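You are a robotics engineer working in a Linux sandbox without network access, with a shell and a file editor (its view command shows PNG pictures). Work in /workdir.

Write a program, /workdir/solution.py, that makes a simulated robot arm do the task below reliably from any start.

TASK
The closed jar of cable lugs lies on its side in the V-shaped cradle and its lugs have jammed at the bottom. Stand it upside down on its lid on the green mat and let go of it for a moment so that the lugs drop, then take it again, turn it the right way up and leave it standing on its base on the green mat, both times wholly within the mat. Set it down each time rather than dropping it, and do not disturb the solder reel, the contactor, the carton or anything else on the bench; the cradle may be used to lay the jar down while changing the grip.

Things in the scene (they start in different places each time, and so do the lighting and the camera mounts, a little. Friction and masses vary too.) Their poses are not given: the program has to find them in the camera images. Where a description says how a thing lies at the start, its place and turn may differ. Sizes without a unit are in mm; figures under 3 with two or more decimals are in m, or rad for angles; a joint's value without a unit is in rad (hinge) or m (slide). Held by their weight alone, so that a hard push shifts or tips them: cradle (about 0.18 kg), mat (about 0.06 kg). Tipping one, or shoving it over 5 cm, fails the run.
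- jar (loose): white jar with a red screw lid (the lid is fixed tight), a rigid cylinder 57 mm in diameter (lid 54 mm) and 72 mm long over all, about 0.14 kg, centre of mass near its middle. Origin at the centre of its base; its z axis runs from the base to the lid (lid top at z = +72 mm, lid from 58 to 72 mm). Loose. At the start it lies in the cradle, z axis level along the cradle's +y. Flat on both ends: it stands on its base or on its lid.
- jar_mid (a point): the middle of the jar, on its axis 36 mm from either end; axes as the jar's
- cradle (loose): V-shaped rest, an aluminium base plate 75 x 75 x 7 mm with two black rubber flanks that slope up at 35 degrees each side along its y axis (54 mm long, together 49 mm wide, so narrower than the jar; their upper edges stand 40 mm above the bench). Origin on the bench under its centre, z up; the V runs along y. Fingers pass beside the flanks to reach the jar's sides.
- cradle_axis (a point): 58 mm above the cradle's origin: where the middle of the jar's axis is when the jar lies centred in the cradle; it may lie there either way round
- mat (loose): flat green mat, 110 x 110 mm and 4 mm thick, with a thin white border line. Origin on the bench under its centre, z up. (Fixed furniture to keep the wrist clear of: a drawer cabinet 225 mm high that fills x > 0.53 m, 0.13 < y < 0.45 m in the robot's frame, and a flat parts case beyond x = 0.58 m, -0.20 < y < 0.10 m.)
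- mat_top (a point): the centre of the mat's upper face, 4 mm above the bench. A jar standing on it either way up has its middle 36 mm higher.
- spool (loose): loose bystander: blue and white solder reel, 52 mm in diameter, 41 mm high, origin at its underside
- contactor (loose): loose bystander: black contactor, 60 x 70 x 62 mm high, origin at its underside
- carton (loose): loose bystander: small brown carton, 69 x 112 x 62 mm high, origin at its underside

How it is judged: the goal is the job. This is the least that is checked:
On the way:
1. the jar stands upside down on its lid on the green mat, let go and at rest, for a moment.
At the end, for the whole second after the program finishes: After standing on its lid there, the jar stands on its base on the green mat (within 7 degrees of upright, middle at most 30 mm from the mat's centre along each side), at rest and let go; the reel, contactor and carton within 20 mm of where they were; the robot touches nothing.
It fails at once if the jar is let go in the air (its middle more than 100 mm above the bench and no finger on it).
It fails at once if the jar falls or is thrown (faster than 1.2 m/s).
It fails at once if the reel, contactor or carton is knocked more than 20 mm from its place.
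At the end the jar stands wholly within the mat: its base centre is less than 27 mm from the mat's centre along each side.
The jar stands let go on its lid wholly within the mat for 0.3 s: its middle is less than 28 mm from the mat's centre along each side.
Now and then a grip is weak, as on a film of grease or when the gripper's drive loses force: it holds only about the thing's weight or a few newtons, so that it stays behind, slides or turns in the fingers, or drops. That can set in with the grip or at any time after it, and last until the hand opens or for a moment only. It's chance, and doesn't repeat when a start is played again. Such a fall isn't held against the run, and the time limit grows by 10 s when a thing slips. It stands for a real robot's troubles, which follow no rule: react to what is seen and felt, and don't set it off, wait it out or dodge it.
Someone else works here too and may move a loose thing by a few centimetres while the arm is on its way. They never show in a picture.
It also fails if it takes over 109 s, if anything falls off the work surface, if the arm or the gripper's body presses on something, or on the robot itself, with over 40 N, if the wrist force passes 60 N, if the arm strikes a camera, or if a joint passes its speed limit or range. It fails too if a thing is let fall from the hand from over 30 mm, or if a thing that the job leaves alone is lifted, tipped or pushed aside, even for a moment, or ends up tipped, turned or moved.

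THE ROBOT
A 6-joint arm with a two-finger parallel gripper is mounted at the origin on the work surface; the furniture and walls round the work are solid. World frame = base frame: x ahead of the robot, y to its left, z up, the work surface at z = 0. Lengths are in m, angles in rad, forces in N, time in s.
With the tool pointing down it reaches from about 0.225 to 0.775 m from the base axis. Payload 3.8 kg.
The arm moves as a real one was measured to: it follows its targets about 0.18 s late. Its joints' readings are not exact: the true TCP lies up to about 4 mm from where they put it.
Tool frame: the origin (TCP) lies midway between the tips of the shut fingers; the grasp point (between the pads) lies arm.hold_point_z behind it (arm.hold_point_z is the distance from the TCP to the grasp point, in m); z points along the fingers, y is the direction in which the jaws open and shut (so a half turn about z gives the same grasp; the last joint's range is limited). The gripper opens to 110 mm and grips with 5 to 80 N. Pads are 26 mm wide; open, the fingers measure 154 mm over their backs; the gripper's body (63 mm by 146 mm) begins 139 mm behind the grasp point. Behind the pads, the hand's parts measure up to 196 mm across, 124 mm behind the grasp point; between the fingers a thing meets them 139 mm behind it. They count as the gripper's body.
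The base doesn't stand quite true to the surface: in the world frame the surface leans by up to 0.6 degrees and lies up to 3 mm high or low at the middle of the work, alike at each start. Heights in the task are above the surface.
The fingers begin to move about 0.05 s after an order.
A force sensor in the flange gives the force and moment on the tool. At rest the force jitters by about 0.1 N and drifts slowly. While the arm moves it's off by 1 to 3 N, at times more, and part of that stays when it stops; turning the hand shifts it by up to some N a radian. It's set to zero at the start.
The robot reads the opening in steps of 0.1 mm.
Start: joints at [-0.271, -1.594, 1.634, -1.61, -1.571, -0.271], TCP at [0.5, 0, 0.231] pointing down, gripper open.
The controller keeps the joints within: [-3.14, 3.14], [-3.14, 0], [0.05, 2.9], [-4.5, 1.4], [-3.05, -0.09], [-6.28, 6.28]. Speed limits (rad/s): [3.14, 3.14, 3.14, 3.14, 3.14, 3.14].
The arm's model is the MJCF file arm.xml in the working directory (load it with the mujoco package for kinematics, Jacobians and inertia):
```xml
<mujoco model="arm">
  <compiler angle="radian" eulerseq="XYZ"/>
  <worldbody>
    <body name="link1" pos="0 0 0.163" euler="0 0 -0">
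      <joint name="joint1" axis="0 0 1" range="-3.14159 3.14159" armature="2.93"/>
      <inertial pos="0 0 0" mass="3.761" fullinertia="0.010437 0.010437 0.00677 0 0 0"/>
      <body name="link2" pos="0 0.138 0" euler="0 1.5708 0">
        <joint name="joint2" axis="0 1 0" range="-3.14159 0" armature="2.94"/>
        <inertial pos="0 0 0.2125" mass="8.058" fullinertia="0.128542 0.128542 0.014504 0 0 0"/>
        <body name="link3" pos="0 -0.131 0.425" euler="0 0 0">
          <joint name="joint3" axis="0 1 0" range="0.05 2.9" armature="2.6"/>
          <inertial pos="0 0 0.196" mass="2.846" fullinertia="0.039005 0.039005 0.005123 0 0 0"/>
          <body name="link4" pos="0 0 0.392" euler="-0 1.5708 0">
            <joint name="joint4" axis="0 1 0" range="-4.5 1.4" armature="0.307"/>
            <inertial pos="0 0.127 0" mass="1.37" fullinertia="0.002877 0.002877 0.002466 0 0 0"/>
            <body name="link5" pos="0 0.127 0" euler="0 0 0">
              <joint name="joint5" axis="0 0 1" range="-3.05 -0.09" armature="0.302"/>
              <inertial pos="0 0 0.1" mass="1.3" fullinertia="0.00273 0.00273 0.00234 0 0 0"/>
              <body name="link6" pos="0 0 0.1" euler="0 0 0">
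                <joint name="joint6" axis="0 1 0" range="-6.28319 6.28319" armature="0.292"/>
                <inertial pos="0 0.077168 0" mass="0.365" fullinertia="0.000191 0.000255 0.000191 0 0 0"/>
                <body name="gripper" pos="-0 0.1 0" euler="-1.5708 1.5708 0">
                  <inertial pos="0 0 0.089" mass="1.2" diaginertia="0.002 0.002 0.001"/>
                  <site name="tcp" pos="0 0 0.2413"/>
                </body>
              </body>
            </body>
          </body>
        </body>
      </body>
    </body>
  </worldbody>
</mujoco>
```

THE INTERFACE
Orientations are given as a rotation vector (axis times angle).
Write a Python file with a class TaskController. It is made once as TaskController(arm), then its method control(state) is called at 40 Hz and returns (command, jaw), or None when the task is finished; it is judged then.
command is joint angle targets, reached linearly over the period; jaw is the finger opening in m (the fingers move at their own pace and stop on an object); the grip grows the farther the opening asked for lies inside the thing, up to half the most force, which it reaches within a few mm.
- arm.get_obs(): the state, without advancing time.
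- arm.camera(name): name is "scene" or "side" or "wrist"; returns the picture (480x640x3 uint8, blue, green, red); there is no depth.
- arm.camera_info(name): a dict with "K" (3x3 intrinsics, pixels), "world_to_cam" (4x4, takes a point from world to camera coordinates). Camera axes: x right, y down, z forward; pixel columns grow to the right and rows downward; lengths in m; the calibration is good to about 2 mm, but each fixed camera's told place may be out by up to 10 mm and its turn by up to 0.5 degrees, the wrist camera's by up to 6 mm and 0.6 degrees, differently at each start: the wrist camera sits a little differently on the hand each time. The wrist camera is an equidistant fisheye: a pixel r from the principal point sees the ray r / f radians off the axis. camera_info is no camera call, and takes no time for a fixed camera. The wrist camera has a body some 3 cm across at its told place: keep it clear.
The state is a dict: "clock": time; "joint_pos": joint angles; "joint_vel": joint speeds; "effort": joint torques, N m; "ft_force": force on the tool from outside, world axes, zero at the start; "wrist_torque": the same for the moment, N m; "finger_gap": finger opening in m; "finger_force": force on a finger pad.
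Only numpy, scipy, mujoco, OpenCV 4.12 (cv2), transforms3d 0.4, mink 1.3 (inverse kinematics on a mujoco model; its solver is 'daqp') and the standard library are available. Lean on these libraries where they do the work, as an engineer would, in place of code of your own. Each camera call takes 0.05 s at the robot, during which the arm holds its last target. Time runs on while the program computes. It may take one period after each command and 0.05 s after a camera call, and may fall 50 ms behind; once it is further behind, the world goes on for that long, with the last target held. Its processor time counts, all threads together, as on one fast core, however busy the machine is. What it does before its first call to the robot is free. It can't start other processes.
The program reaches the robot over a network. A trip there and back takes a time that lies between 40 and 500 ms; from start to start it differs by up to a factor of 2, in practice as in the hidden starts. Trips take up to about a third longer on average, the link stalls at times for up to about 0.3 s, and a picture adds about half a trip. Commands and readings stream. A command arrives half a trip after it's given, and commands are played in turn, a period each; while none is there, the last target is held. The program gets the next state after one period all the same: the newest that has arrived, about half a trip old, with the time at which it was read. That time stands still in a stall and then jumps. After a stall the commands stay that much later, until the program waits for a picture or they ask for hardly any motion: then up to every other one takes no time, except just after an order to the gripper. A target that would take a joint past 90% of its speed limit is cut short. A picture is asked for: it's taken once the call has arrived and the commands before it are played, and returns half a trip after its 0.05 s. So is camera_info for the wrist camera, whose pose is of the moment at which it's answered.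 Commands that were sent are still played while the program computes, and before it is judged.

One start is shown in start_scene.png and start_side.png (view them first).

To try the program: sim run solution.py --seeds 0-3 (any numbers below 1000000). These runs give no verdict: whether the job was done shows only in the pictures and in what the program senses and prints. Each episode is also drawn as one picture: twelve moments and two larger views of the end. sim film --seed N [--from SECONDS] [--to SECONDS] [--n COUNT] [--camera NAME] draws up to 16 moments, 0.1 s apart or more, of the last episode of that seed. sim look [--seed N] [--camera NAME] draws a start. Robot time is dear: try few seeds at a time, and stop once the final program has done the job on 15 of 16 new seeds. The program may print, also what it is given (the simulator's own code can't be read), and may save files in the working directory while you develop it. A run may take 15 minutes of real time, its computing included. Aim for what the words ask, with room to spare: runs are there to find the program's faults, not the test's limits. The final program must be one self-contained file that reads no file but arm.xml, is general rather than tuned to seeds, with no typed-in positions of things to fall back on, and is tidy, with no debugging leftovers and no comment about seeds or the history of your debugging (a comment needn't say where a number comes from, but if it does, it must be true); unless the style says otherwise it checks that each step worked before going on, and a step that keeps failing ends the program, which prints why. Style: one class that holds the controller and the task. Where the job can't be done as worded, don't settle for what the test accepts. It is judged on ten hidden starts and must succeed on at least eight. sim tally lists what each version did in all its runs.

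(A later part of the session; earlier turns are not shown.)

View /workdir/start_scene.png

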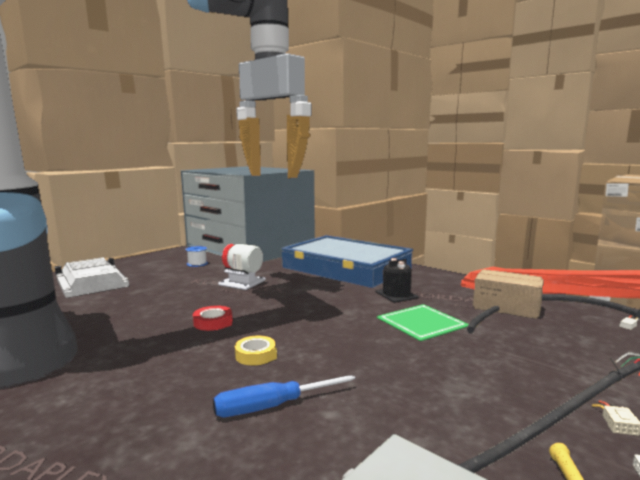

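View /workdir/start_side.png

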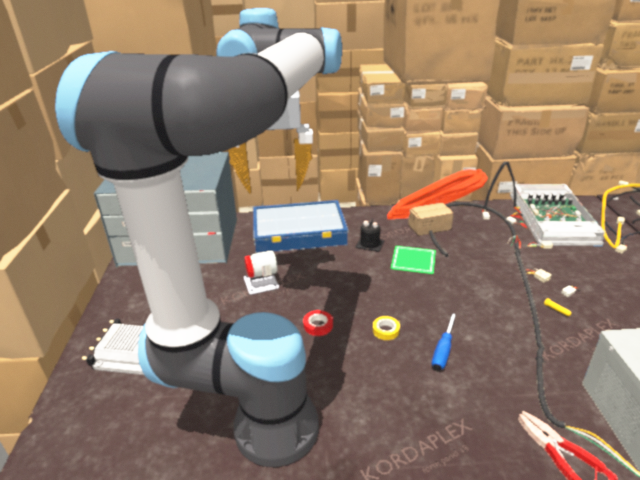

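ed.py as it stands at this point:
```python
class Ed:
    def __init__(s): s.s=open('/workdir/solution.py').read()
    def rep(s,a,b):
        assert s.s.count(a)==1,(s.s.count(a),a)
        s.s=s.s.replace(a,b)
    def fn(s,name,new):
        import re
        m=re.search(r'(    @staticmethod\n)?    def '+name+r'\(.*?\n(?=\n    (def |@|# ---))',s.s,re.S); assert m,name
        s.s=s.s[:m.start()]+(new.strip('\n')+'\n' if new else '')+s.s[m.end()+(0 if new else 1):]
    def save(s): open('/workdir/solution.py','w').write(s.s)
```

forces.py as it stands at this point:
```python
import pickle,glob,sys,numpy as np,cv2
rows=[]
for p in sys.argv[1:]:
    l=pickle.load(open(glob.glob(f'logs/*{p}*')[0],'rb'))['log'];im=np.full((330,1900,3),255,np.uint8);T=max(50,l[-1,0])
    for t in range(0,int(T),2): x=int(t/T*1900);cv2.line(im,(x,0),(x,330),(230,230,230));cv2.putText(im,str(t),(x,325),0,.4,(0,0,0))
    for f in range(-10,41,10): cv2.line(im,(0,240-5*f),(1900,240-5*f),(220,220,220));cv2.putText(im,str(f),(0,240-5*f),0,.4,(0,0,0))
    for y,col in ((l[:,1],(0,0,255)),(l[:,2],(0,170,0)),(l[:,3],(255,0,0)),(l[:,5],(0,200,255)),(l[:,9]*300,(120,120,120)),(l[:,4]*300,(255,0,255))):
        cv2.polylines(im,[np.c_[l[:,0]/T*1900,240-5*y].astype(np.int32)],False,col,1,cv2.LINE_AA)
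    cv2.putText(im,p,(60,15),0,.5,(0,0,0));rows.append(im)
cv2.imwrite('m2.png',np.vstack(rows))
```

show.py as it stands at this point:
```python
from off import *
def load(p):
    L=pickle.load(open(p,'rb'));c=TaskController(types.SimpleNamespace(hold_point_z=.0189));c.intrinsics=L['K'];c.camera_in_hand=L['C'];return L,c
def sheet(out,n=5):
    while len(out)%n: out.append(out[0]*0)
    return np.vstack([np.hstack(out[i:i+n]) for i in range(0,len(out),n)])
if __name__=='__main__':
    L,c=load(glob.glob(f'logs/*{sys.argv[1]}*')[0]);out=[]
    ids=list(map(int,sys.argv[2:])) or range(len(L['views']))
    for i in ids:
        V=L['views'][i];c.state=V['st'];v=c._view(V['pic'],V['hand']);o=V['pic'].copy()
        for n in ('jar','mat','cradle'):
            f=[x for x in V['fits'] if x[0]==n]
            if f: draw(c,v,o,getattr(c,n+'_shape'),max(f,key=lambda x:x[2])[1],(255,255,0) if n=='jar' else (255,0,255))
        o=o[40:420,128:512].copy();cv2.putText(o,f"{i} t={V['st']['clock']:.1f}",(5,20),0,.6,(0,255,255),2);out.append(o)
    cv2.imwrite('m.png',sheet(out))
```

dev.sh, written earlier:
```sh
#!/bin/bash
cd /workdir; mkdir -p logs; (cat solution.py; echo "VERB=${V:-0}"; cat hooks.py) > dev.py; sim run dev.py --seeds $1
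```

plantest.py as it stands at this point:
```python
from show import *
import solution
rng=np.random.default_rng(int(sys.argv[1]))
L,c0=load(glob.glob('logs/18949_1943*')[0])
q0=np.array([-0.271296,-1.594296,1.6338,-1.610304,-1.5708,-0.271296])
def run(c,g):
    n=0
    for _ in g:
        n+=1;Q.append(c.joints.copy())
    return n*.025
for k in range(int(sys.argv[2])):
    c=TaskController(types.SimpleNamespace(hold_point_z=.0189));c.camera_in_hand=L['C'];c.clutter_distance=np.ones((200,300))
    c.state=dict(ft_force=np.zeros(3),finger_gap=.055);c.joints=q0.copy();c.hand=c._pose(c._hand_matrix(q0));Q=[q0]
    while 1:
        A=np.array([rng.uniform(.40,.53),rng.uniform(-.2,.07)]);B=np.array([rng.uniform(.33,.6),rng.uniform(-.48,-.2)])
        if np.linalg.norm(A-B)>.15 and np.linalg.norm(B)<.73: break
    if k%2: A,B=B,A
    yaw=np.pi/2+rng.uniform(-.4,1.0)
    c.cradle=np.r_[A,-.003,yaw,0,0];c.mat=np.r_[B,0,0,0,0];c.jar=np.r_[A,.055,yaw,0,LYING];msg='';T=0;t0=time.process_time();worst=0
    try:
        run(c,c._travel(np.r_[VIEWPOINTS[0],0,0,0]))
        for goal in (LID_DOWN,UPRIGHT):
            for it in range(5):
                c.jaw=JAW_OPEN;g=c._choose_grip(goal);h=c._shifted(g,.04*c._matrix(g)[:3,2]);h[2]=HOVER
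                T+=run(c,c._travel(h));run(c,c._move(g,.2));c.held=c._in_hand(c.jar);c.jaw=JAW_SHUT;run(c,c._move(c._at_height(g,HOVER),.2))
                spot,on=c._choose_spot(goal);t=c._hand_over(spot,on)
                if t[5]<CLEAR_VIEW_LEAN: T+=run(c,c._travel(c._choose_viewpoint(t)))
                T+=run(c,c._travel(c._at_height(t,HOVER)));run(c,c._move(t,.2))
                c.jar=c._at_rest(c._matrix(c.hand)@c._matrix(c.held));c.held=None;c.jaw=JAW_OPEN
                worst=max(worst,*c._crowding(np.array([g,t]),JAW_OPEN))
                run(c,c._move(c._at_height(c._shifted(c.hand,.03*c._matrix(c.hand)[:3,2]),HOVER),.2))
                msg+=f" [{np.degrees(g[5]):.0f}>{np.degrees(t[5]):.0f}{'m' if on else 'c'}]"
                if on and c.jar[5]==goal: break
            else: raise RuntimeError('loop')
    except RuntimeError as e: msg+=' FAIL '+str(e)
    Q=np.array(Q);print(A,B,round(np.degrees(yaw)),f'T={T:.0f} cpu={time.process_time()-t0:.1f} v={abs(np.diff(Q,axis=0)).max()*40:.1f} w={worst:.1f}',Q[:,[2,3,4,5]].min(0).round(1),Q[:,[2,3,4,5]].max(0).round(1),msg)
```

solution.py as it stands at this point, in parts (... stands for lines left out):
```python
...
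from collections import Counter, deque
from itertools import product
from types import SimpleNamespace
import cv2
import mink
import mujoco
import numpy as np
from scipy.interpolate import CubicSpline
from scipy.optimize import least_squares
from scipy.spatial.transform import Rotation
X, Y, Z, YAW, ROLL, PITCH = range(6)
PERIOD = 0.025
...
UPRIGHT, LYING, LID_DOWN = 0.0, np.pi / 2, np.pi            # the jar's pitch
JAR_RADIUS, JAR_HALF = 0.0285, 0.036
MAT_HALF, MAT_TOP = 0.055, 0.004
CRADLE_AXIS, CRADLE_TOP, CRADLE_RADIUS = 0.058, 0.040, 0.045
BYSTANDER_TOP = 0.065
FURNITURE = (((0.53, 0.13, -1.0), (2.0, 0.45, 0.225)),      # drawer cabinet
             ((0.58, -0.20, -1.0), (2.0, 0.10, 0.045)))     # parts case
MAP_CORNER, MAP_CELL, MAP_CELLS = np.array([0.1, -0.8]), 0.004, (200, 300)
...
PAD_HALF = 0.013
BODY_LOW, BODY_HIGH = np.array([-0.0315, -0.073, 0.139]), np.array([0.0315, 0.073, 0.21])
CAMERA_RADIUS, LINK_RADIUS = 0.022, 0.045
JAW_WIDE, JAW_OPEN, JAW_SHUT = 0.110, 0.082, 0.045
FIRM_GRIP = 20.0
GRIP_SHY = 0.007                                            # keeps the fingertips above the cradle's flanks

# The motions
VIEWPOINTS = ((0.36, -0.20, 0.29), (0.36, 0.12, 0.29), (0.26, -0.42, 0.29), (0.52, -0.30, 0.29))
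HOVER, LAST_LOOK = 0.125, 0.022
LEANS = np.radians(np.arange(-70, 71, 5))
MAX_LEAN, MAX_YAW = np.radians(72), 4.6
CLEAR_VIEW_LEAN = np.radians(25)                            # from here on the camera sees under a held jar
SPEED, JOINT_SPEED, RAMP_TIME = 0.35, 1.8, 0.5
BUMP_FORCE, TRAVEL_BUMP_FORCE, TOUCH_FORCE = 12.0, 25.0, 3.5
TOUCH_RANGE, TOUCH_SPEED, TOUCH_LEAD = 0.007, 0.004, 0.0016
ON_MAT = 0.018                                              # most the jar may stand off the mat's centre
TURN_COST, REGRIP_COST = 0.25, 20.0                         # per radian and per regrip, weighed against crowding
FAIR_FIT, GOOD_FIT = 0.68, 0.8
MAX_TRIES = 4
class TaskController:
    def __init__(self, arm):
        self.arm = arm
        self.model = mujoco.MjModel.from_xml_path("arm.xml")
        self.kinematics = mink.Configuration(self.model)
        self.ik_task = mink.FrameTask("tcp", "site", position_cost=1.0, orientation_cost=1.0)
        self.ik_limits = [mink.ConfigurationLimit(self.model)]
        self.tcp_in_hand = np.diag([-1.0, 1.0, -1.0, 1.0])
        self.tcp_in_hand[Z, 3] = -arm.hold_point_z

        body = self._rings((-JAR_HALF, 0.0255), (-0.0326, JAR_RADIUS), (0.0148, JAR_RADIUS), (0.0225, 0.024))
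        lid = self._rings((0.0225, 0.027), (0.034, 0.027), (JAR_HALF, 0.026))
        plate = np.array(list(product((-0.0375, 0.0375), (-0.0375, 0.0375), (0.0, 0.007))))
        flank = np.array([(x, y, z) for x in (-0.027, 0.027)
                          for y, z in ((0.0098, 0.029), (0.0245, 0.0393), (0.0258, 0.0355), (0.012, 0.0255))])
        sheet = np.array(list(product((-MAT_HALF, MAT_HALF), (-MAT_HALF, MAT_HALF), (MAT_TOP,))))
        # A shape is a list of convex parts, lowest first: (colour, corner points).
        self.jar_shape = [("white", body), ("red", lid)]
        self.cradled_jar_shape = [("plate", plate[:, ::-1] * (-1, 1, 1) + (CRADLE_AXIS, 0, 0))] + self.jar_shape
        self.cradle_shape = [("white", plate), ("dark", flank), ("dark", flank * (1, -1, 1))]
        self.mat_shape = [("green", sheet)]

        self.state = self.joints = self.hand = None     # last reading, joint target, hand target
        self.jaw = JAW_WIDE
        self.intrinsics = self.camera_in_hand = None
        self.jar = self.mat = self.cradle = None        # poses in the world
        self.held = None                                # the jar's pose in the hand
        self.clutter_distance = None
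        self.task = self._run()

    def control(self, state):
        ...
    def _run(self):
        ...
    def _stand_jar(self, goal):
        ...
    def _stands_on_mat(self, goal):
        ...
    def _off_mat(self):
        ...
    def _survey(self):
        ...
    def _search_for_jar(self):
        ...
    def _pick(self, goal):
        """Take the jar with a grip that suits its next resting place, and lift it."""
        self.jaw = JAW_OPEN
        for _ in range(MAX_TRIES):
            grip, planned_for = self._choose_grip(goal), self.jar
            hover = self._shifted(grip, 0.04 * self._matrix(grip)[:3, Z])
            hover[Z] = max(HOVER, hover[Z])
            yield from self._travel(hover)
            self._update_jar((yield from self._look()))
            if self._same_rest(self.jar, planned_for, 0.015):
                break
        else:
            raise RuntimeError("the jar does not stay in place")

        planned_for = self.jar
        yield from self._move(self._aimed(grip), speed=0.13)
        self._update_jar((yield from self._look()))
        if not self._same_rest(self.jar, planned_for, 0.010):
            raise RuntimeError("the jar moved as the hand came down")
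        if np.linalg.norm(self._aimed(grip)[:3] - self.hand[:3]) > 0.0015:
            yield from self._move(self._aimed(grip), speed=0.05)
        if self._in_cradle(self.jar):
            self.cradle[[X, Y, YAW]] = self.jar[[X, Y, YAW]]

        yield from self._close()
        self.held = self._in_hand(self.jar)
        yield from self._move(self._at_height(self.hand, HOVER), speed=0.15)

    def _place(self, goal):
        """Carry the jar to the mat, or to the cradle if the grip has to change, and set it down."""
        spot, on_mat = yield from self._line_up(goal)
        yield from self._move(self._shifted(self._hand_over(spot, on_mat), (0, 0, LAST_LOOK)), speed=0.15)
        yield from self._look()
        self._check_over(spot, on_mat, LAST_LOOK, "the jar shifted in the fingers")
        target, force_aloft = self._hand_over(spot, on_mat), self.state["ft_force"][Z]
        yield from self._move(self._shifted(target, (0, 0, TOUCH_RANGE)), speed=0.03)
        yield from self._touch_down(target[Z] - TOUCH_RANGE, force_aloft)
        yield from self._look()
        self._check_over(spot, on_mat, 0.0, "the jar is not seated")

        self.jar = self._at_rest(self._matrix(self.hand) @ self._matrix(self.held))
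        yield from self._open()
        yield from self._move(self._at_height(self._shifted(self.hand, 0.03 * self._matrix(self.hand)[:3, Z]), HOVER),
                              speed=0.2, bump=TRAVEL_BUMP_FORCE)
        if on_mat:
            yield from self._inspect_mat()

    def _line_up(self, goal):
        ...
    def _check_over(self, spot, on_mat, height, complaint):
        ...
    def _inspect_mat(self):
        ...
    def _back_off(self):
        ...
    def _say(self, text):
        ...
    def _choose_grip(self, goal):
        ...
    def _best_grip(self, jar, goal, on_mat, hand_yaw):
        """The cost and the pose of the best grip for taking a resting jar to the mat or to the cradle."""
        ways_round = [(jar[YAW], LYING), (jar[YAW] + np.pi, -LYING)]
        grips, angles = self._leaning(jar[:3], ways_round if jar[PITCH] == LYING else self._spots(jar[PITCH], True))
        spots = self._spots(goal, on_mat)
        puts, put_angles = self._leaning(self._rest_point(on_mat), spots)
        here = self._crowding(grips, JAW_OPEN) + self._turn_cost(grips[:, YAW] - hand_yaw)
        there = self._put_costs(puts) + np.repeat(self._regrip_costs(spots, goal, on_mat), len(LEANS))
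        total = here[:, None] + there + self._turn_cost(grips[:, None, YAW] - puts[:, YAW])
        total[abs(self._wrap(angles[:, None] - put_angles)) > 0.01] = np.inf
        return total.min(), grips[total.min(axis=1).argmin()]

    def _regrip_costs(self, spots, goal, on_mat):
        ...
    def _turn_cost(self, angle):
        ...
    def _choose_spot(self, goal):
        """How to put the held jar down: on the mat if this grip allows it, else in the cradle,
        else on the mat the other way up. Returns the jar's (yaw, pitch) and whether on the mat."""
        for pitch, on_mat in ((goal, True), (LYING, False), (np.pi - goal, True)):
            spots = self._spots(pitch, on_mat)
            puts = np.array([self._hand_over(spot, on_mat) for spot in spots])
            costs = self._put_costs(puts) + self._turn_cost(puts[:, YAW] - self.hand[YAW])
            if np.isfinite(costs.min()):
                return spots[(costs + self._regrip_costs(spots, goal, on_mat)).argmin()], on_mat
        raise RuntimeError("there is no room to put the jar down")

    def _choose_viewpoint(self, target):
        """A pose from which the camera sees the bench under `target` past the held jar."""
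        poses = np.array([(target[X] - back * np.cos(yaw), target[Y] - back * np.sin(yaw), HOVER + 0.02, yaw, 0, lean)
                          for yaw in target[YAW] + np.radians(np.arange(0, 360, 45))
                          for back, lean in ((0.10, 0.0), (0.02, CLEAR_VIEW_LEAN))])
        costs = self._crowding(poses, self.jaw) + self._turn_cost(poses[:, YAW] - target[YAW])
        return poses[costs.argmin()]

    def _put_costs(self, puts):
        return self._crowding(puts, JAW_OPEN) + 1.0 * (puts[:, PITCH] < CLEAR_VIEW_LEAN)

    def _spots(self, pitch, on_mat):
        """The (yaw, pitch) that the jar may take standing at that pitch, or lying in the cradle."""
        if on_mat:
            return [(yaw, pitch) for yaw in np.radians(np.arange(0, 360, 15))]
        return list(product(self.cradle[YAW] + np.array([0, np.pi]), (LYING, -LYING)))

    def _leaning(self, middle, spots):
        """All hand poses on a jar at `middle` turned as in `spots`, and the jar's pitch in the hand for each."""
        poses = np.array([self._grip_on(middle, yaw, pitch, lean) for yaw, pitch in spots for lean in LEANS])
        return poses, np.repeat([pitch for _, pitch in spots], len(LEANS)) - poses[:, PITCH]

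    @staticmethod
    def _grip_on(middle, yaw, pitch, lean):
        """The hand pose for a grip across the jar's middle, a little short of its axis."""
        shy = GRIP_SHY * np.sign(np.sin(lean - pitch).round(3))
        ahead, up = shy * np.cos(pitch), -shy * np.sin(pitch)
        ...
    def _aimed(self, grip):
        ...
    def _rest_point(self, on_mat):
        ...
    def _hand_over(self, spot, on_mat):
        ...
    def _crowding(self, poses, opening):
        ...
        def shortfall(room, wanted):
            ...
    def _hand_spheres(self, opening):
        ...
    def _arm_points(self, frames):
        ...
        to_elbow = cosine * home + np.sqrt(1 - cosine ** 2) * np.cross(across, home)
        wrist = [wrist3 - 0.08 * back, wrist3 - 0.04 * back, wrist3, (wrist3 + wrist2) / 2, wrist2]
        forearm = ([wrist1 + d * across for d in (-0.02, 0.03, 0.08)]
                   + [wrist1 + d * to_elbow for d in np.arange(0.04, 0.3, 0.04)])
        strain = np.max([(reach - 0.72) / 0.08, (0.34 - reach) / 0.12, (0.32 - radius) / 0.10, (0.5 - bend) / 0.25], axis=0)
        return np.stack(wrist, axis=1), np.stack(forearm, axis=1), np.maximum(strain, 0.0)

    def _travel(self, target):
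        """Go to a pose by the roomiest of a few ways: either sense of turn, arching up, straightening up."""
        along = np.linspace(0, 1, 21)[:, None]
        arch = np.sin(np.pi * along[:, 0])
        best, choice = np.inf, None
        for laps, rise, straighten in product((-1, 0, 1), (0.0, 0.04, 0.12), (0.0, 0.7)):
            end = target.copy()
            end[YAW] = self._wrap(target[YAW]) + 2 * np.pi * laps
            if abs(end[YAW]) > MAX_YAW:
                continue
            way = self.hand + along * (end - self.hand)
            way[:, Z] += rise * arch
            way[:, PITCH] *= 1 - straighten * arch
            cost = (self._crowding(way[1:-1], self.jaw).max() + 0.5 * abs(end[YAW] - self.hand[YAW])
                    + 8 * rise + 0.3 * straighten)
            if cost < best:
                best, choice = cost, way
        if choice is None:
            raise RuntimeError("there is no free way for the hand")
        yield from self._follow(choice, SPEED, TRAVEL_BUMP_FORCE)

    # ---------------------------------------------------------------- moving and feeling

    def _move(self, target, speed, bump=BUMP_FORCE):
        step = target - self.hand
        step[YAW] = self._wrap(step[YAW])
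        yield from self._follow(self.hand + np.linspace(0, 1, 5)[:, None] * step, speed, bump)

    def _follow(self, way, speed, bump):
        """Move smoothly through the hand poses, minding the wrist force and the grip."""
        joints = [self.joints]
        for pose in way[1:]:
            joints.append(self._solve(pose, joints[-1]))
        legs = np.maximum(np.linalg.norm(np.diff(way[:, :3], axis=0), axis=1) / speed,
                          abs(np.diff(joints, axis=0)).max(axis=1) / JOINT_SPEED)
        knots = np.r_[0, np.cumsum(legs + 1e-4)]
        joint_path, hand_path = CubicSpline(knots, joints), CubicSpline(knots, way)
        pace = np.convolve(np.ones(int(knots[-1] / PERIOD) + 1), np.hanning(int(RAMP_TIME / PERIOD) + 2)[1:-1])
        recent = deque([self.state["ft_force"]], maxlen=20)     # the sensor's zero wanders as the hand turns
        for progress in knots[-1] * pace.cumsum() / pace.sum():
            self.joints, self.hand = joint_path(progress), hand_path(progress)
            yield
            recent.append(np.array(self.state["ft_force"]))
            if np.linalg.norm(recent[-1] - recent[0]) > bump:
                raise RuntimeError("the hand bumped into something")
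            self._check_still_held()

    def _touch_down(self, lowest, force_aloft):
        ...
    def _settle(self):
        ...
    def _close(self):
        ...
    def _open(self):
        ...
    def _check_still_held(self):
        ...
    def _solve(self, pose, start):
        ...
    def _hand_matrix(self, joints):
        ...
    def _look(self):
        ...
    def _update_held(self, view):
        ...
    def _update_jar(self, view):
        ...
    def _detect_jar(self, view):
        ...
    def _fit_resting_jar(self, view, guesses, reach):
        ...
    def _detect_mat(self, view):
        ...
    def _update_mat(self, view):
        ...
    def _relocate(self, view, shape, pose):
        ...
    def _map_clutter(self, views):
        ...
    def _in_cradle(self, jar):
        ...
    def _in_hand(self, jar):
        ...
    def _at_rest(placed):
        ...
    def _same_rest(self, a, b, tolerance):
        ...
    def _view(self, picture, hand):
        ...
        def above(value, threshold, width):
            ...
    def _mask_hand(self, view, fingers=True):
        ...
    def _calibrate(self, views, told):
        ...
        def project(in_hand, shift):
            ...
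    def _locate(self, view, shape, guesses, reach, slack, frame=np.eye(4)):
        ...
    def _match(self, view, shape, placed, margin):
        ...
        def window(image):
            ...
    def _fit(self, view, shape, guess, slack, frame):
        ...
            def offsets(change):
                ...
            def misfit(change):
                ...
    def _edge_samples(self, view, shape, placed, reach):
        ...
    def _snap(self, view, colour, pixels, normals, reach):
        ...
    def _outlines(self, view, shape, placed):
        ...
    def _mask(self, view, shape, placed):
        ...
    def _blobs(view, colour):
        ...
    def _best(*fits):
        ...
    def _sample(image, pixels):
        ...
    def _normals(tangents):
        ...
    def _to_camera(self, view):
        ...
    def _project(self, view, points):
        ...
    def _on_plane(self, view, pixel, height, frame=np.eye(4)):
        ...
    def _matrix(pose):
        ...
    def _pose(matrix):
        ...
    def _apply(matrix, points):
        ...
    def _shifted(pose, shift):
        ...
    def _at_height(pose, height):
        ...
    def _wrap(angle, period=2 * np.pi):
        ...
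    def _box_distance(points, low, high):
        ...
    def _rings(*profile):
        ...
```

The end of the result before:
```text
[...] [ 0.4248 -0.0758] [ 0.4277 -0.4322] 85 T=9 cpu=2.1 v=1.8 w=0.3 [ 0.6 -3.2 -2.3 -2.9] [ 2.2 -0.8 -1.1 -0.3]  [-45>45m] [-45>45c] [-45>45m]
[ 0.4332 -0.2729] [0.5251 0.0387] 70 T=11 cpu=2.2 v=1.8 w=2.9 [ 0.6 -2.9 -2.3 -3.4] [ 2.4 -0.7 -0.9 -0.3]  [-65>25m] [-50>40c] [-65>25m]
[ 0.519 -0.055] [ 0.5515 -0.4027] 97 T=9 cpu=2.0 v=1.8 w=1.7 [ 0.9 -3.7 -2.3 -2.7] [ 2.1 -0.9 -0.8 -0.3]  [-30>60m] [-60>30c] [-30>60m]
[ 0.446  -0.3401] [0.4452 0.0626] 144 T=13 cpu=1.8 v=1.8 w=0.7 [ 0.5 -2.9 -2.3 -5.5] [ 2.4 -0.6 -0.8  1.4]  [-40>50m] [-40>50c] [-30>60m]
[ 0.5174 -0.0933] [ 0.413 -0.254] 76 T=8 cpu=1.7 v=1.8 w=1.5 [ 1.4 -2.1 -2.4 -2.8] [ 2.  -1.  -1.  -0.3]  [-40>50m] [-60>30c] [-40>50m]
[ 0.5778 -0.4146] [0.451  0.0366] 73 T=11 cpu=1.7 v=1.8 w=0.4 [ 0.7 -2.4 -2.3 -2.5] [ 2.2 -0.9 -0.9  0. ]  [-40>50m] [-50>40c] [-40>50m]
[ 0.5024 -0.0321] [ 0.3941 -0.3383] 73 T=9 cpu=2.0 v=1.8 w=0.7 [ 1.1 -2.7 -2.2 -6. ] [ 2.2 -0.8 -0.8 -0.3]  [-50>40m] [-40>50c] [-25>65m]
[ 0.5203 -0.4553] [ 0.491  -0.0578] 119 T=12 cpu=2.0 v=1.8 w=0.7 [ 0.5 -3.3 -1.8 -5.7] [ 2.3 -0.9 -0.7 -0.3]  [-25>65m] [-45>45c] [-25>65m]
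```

```bash
cd /workdir; export OMP_NUM_THREADS=1 OPENBLAS_NUM_THREADS=1; python - <<'E'
from ed import Ed
e=Ed()
e.rep('''            hover = self._shifted(grip, 0.04 * self._matrix(grip)[:3, Z])
            hover[Z] = max(HOVER, hover[Z])
            yield from self._travel(hover)
''','''            yield from self._travel(self._drawn_back(grip))
''')
e.rep('''self._move(self._at_height(self._shifted(self.hand, 0.03 * self._matrix(self.hand)[:3, Z]), HOVER),
                              speed=0.2, bump=TRAVEL_BUMP_FORCE)''','''self._move(self._drawn_back(self.hand), speed=0.2, bump=TRAVEL_BUMP_FORCE)''')
e.rep("here = self._crowding(grips, JAW_OPEN) +","here = self._station_costs(grips) +")
e.fn('_put_costs','''
    def _put_costs(self, puts):
        return self._station_costs(puts) + 1.0 * (puts[:, PITCH] < CLEAR_VIEW_LEAN)

    def _station_costs(self, poses):
        return np.maximum(self._crowding(poses, JAW_OPEN), self._crowding(self._drawn_back(poses), JAW_OPEN))

    def _drawn_back(self, poses):
        """Where the open hand waits, clear of the jar and with a view of it."""
        back = np.array(poses)
        back[..., :2] += 0.035 * self._matrix(poses)[..., :2, Z]
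        back[..., Z] = HOVER
        return back
''')
e.fn('_travel','''
    def _travel(self, target):
        """Go to a pose by the roomiest of a few ways: either sense of turn, arching up, straightening up."""
        along = np.linspace(0, 1, 21)[:, None]
        arch = np.sin(np.pi * along[:, 0])
        turn = self._wrap(target[YAW] - self.hand[YAW])
        options = []
        for laps, rise, straighten in product((0, -np.sign(turn)), (0.0, 0.04, 0.12), (0.0, 0.7)):
            step = target - self.hand
            step[YAW] = turn + 2 * np.pi * laps
            way = self.hand + along * step
            way[:, Z] += rise * arch
            way[:, PITCH] *= 1 - straighten * arch
            cost = self._crowding(way[1:-1], self.jaw).max() + 0.5 * abs(step[YAW]) + 8 * rise + 0.3 * straighten
            if np.isfinite(cost):
                options.append((cost, way))
        for _, way in sorted(options, key=lambda option: option[0]):
            try:
                joints = self._joint_way(way)
            except RuntimeError:
                continue
            if abs(joints[-1, -1]) < MAX_WRIST_TURN:
                yield from self._follow(way, joints, SPEED, TRAVEL_BUMP_FORCE)
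                return
        raise RuntimeError("there is no free way for the hand")
''')
e.rep("MAX_LEAN, MAX_YAW = np.radians(72), 4.6","MAX_LEAN, MAX_WRIST_TURN = np.radians(72), 5.9")
e.rep("[mink.ConfigurationLimit(self.model)]","[mink.ConfigurationLimit(self.model, min_distance_from_limits=0.05)]")
e.rep('''        yield from self._follow(self.hand + np.linspace(0, 1, 5)[:, None] * step, speed, bump)
''','''        way = self.hand + np.linspace(0, 1, 5)[:, None] * step
        yield from self._follow(way, self._joint_way(way), speed, bump)

    def _joint_way(self, way):
        joints = [self.joints]
        for pose in way[1:]:
            joints.append(self._solve(pose, joints[-1]))
        return np.array(joints)
''')
e.rep('''speed, bump):
        """Move smoothly through the hand poses, minding the wrist force and the grip."""
        joints = [self.joints]
        for pose in way[1:]:
            joints.append(self._solve(pose, joints[-1]))
''','''joints, speed, bump):
        """Move smoothly through the hand poses and their joint angles, minding the wrist force and the grip."""
''')
e.save()
E
sed -i 's/h=c._shifted(g,.04\*c._matrix(g)\[:3,2\]);h\[2\]=HOVER/h=c._drawn_back(g)/' plantest.py
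for i in 1 2 3 4; do python plantest.py $i 25 > pt$i.txt & done; wait; cat pt?.txt | grep -c . ; cat pt?.txt | grep -E "FAIL|c\].*c\]|T=1[6-9]|T=2"; ./dev.sh 3-6
```

```text
100
[0.4665 0.0566] [ 0.3689 -0.2144] 92 T=12 cpu=4.7 v=1.8 w=0.4 [ 1.6 -2.5 -2.3 -2.5] [ 2.4 -1.4 -0.9  4.7]  [-50>40m] [-45>45c] [0>0c] [-50>40m]
[0.4797 0.0477] [ 0.3407 -0.332 ] 104 T=13 cpu=4.7 v=1.8 w=0.4 [ 1.6 -2.5 -2.3 -2.6] [ 2.3 -1.3 -0.9  4.7]  [-50>40m] [-45>45c] [0>0c] [-50>40m]
[0.4884 0.0293] [ 0.504  -0.3662] 109 T=13 cpu=5.1 v=1.8 w=0.3 [ 1.6 -3.3 -2.1 -2.6] [ 2.2 -1.3 -0.8  4.2]  [-45>45m] [-45>45c] [0>0c] [-45>45m]
seed 3: ran (62.42 s, 1.78 s of it while the program computed)
  peaks (forces smoothed over 0.04 s; joint_speed as a share of its limit): {'wrist_N': 13.65, 'joint_speed': 0.57}; upsets: ['mat was moved 25 mm at 1.2 s']
  printed:
    log 19484_2080
      2.7 s: grip [ 0.4891 -0.3619  0.0622] [ 98.   0. -35.] cost [0.1866]
      9.4 s: put mat=True [0.473  0.0381 0.0398] [345.   0.  55.] cost [0.4963]
     17.8 s: touch None dz 0.4 mm, took 2.4
     20.6 s: the jar stands on its lid, 1 mm off the mat's centre
     20.6 s: grip [0.4635 0.0332 0.0387] [ 75.   0. -45.] cost [0.3084]
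     27.6 s: put mat=False [ 0.4906 -0.3603  0.0654] [98.  0. 45.] cost [0.3084]
     35.2 s: touch None dz 2.5 mm, took 2.0
     37.3 s: grip [ 0.4907 -0.3631  0.0646] [ 98.   0. -35.] cost [0.1946]
     43.3 s: the jar slipped out of the fingers; trying again
     44.6 s: grip [ 0.4903 -0.3629  0.0625] [457.   0. -35.] cost [0.1946]
     50.0 s: put mat=True [0.4715 0.0364 0.0366] [345.   0.  55.] cost [0.531]
     58.3 s: touch None dz 0.5 mm, took 2.3
     61.0 s: the jar stands on its base, 0 mm off the mat's centre
    cpu 7.9
seed 4: ran (53.72 s, 2.0 s of it while the program computed)
  peaks (forces smoothed over 0.04 s; joint_speed as a share of its limit): {'wrist_N': 9.8, 'joint_speed': 0.56}
  printed:
    log 19484_2085
      2.6 s: grip [ 0.4416 -0.0502  0.0643] [102.   0. -45.] cost [0.3084]
      9.5 s: put mat=True [ 0.5845 -0.3089  0.0366] [105.   0.  45.] cost [0.3084]
     17.4 s: touch None dz -0.4 mm, took 2.6
     20.3 s: the jar stands on its lid, 1 mm off the mat's centre
     20.3 s: grip [ 0.5855 -0.3203  0.0381] [ 75.   0. -50.] cost [0.3808]
     26.6 s: put mat=False [ 0.4401 -0.0488  0.0654] [102.   0.  40.] cost [0.269]
     33.6 s: touch None dz 2.7 mm, took 1.8
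     35.6 s: grip [ 0.4414 -0.0554  0.0643] [102.   0. -45.] cost [0.3084]
     41.3 s: put mat=True [ 0.585  -0.3071  0.0392] [105.   0.  45.] cost [0.3084]
     49.3 s: touch None dz -0.8 mm, took 2.8
     52.2 s: the jar stands on its base, 1 mm off the mat's centre
    cpu 8.6
seed 5: ran (50.82 s, 1.66 s of it while the program computed)
  peaks (forces smoothed over 0.04 s; joint_speed as a share of its limit): {'wrist_N': 15.46, 'joint_speed': 0.57}
  printed:
    log 19484_2083
      2.5 s: grip [ 0.4845 -0.4558  0.0629] [ 98.   0. -25.] cost [0.0952]
      8.8 s: put mat=True [ 0.4791 -0.1059  0.0372] [225.   0.  65.] cost [0.7977]
     16.5 s: touch None dz 1.8 mm, took 2.0
     18.8 s: the jar stands on its lid, 1 mm off the mat's centre
     18.8 s: grip [ 0.4858 -0.1005  0.0384] [165.   0. -45.] cost [0.3084]
     25.4 s: put mat=False [ 0.4879 -0.4537  0.0651] [98.  0. 45.] cost [0.3084]
     32.0 s: touch None dz 3.6 mm, took 1.5
     33.7 s: grip [ 0.4893 -0.4572  0.0655] [ 98.   0. -25.] cost [0.0952]
     39.4 s: put mat=True [ 0.4753 -0.1035  0.0371] [225.   0.  65.] cost [0.8202]
     47.0 s: touch None dz 1.6 mm, took 2.0
     49.4 s: the jar stands on its base, 1 mm off the mat's centre
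    cpu 7.2
seed 6: ran (50.42 s, 2.08 s of it while the program computed)
  peaks (forces smoothed over 0.04 s; joint_speed as a share of its limit): {'wrist_N': 9.13, 'joint_speed': 0.57}
  printed:
    log 19484_2088
      2.5 s: grip [ 0.3977 -0.2465  0.0611] [102.   0. -50.] cost [0.3808]
      9.0 s: put mat=True [ 0.4477 -0.1002  0.0374] [90.  0. 40.] cost [0.248]
     16.5 s: touch None dz 0.4 mm, took 2.5
     19.2 s: the jar stands on its lid, 0 mm off the mat's centre
     19.2 s: grip [ 0.447  -0.1125  0.0386] [ 90.   0. -60.] cost [0.5687]
     25.1 s: put mat=False [ 0.3976 -0.2446  0.0657] [101.   0.  30.] cost [0.4086]
     31.6 s: touch None dz 2.3 mm, took 1.9
     33.5 s: grip [ 0.3989 -0.2523  0.0642] [101.   0. -50.] cost [0.3808]
     38.9 s: put mat=True [ 0.4467 -0.0992  0.038 ] [90.  0. 40.] cost [0.2475]
     46.3 s: touch None dz -0.3 mm, took 2.5
     49.0 s: the jar stands on its base, 1 mm off the mat's centre
    cpu 8.4
seed 3 drawn, picture: /workdir/pics/film_18_3.png
seed 4 drawn, picture: /workdir/pics/film_18_4.png
seed 5 drawn, picture: /workdir/pics/film_18_5.png
seed 6 drawn, picture: /workdir/pics/film_18_6.png
4 run
```

View /workdir/pics/film_18_3.png

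```bash
cd /workdir; python forces.py 19484_2080 19484_2085 19484_2083 19484_2088; python show.py 19484_2080
```

View /workdir/m2.png

View /workdir/m.png

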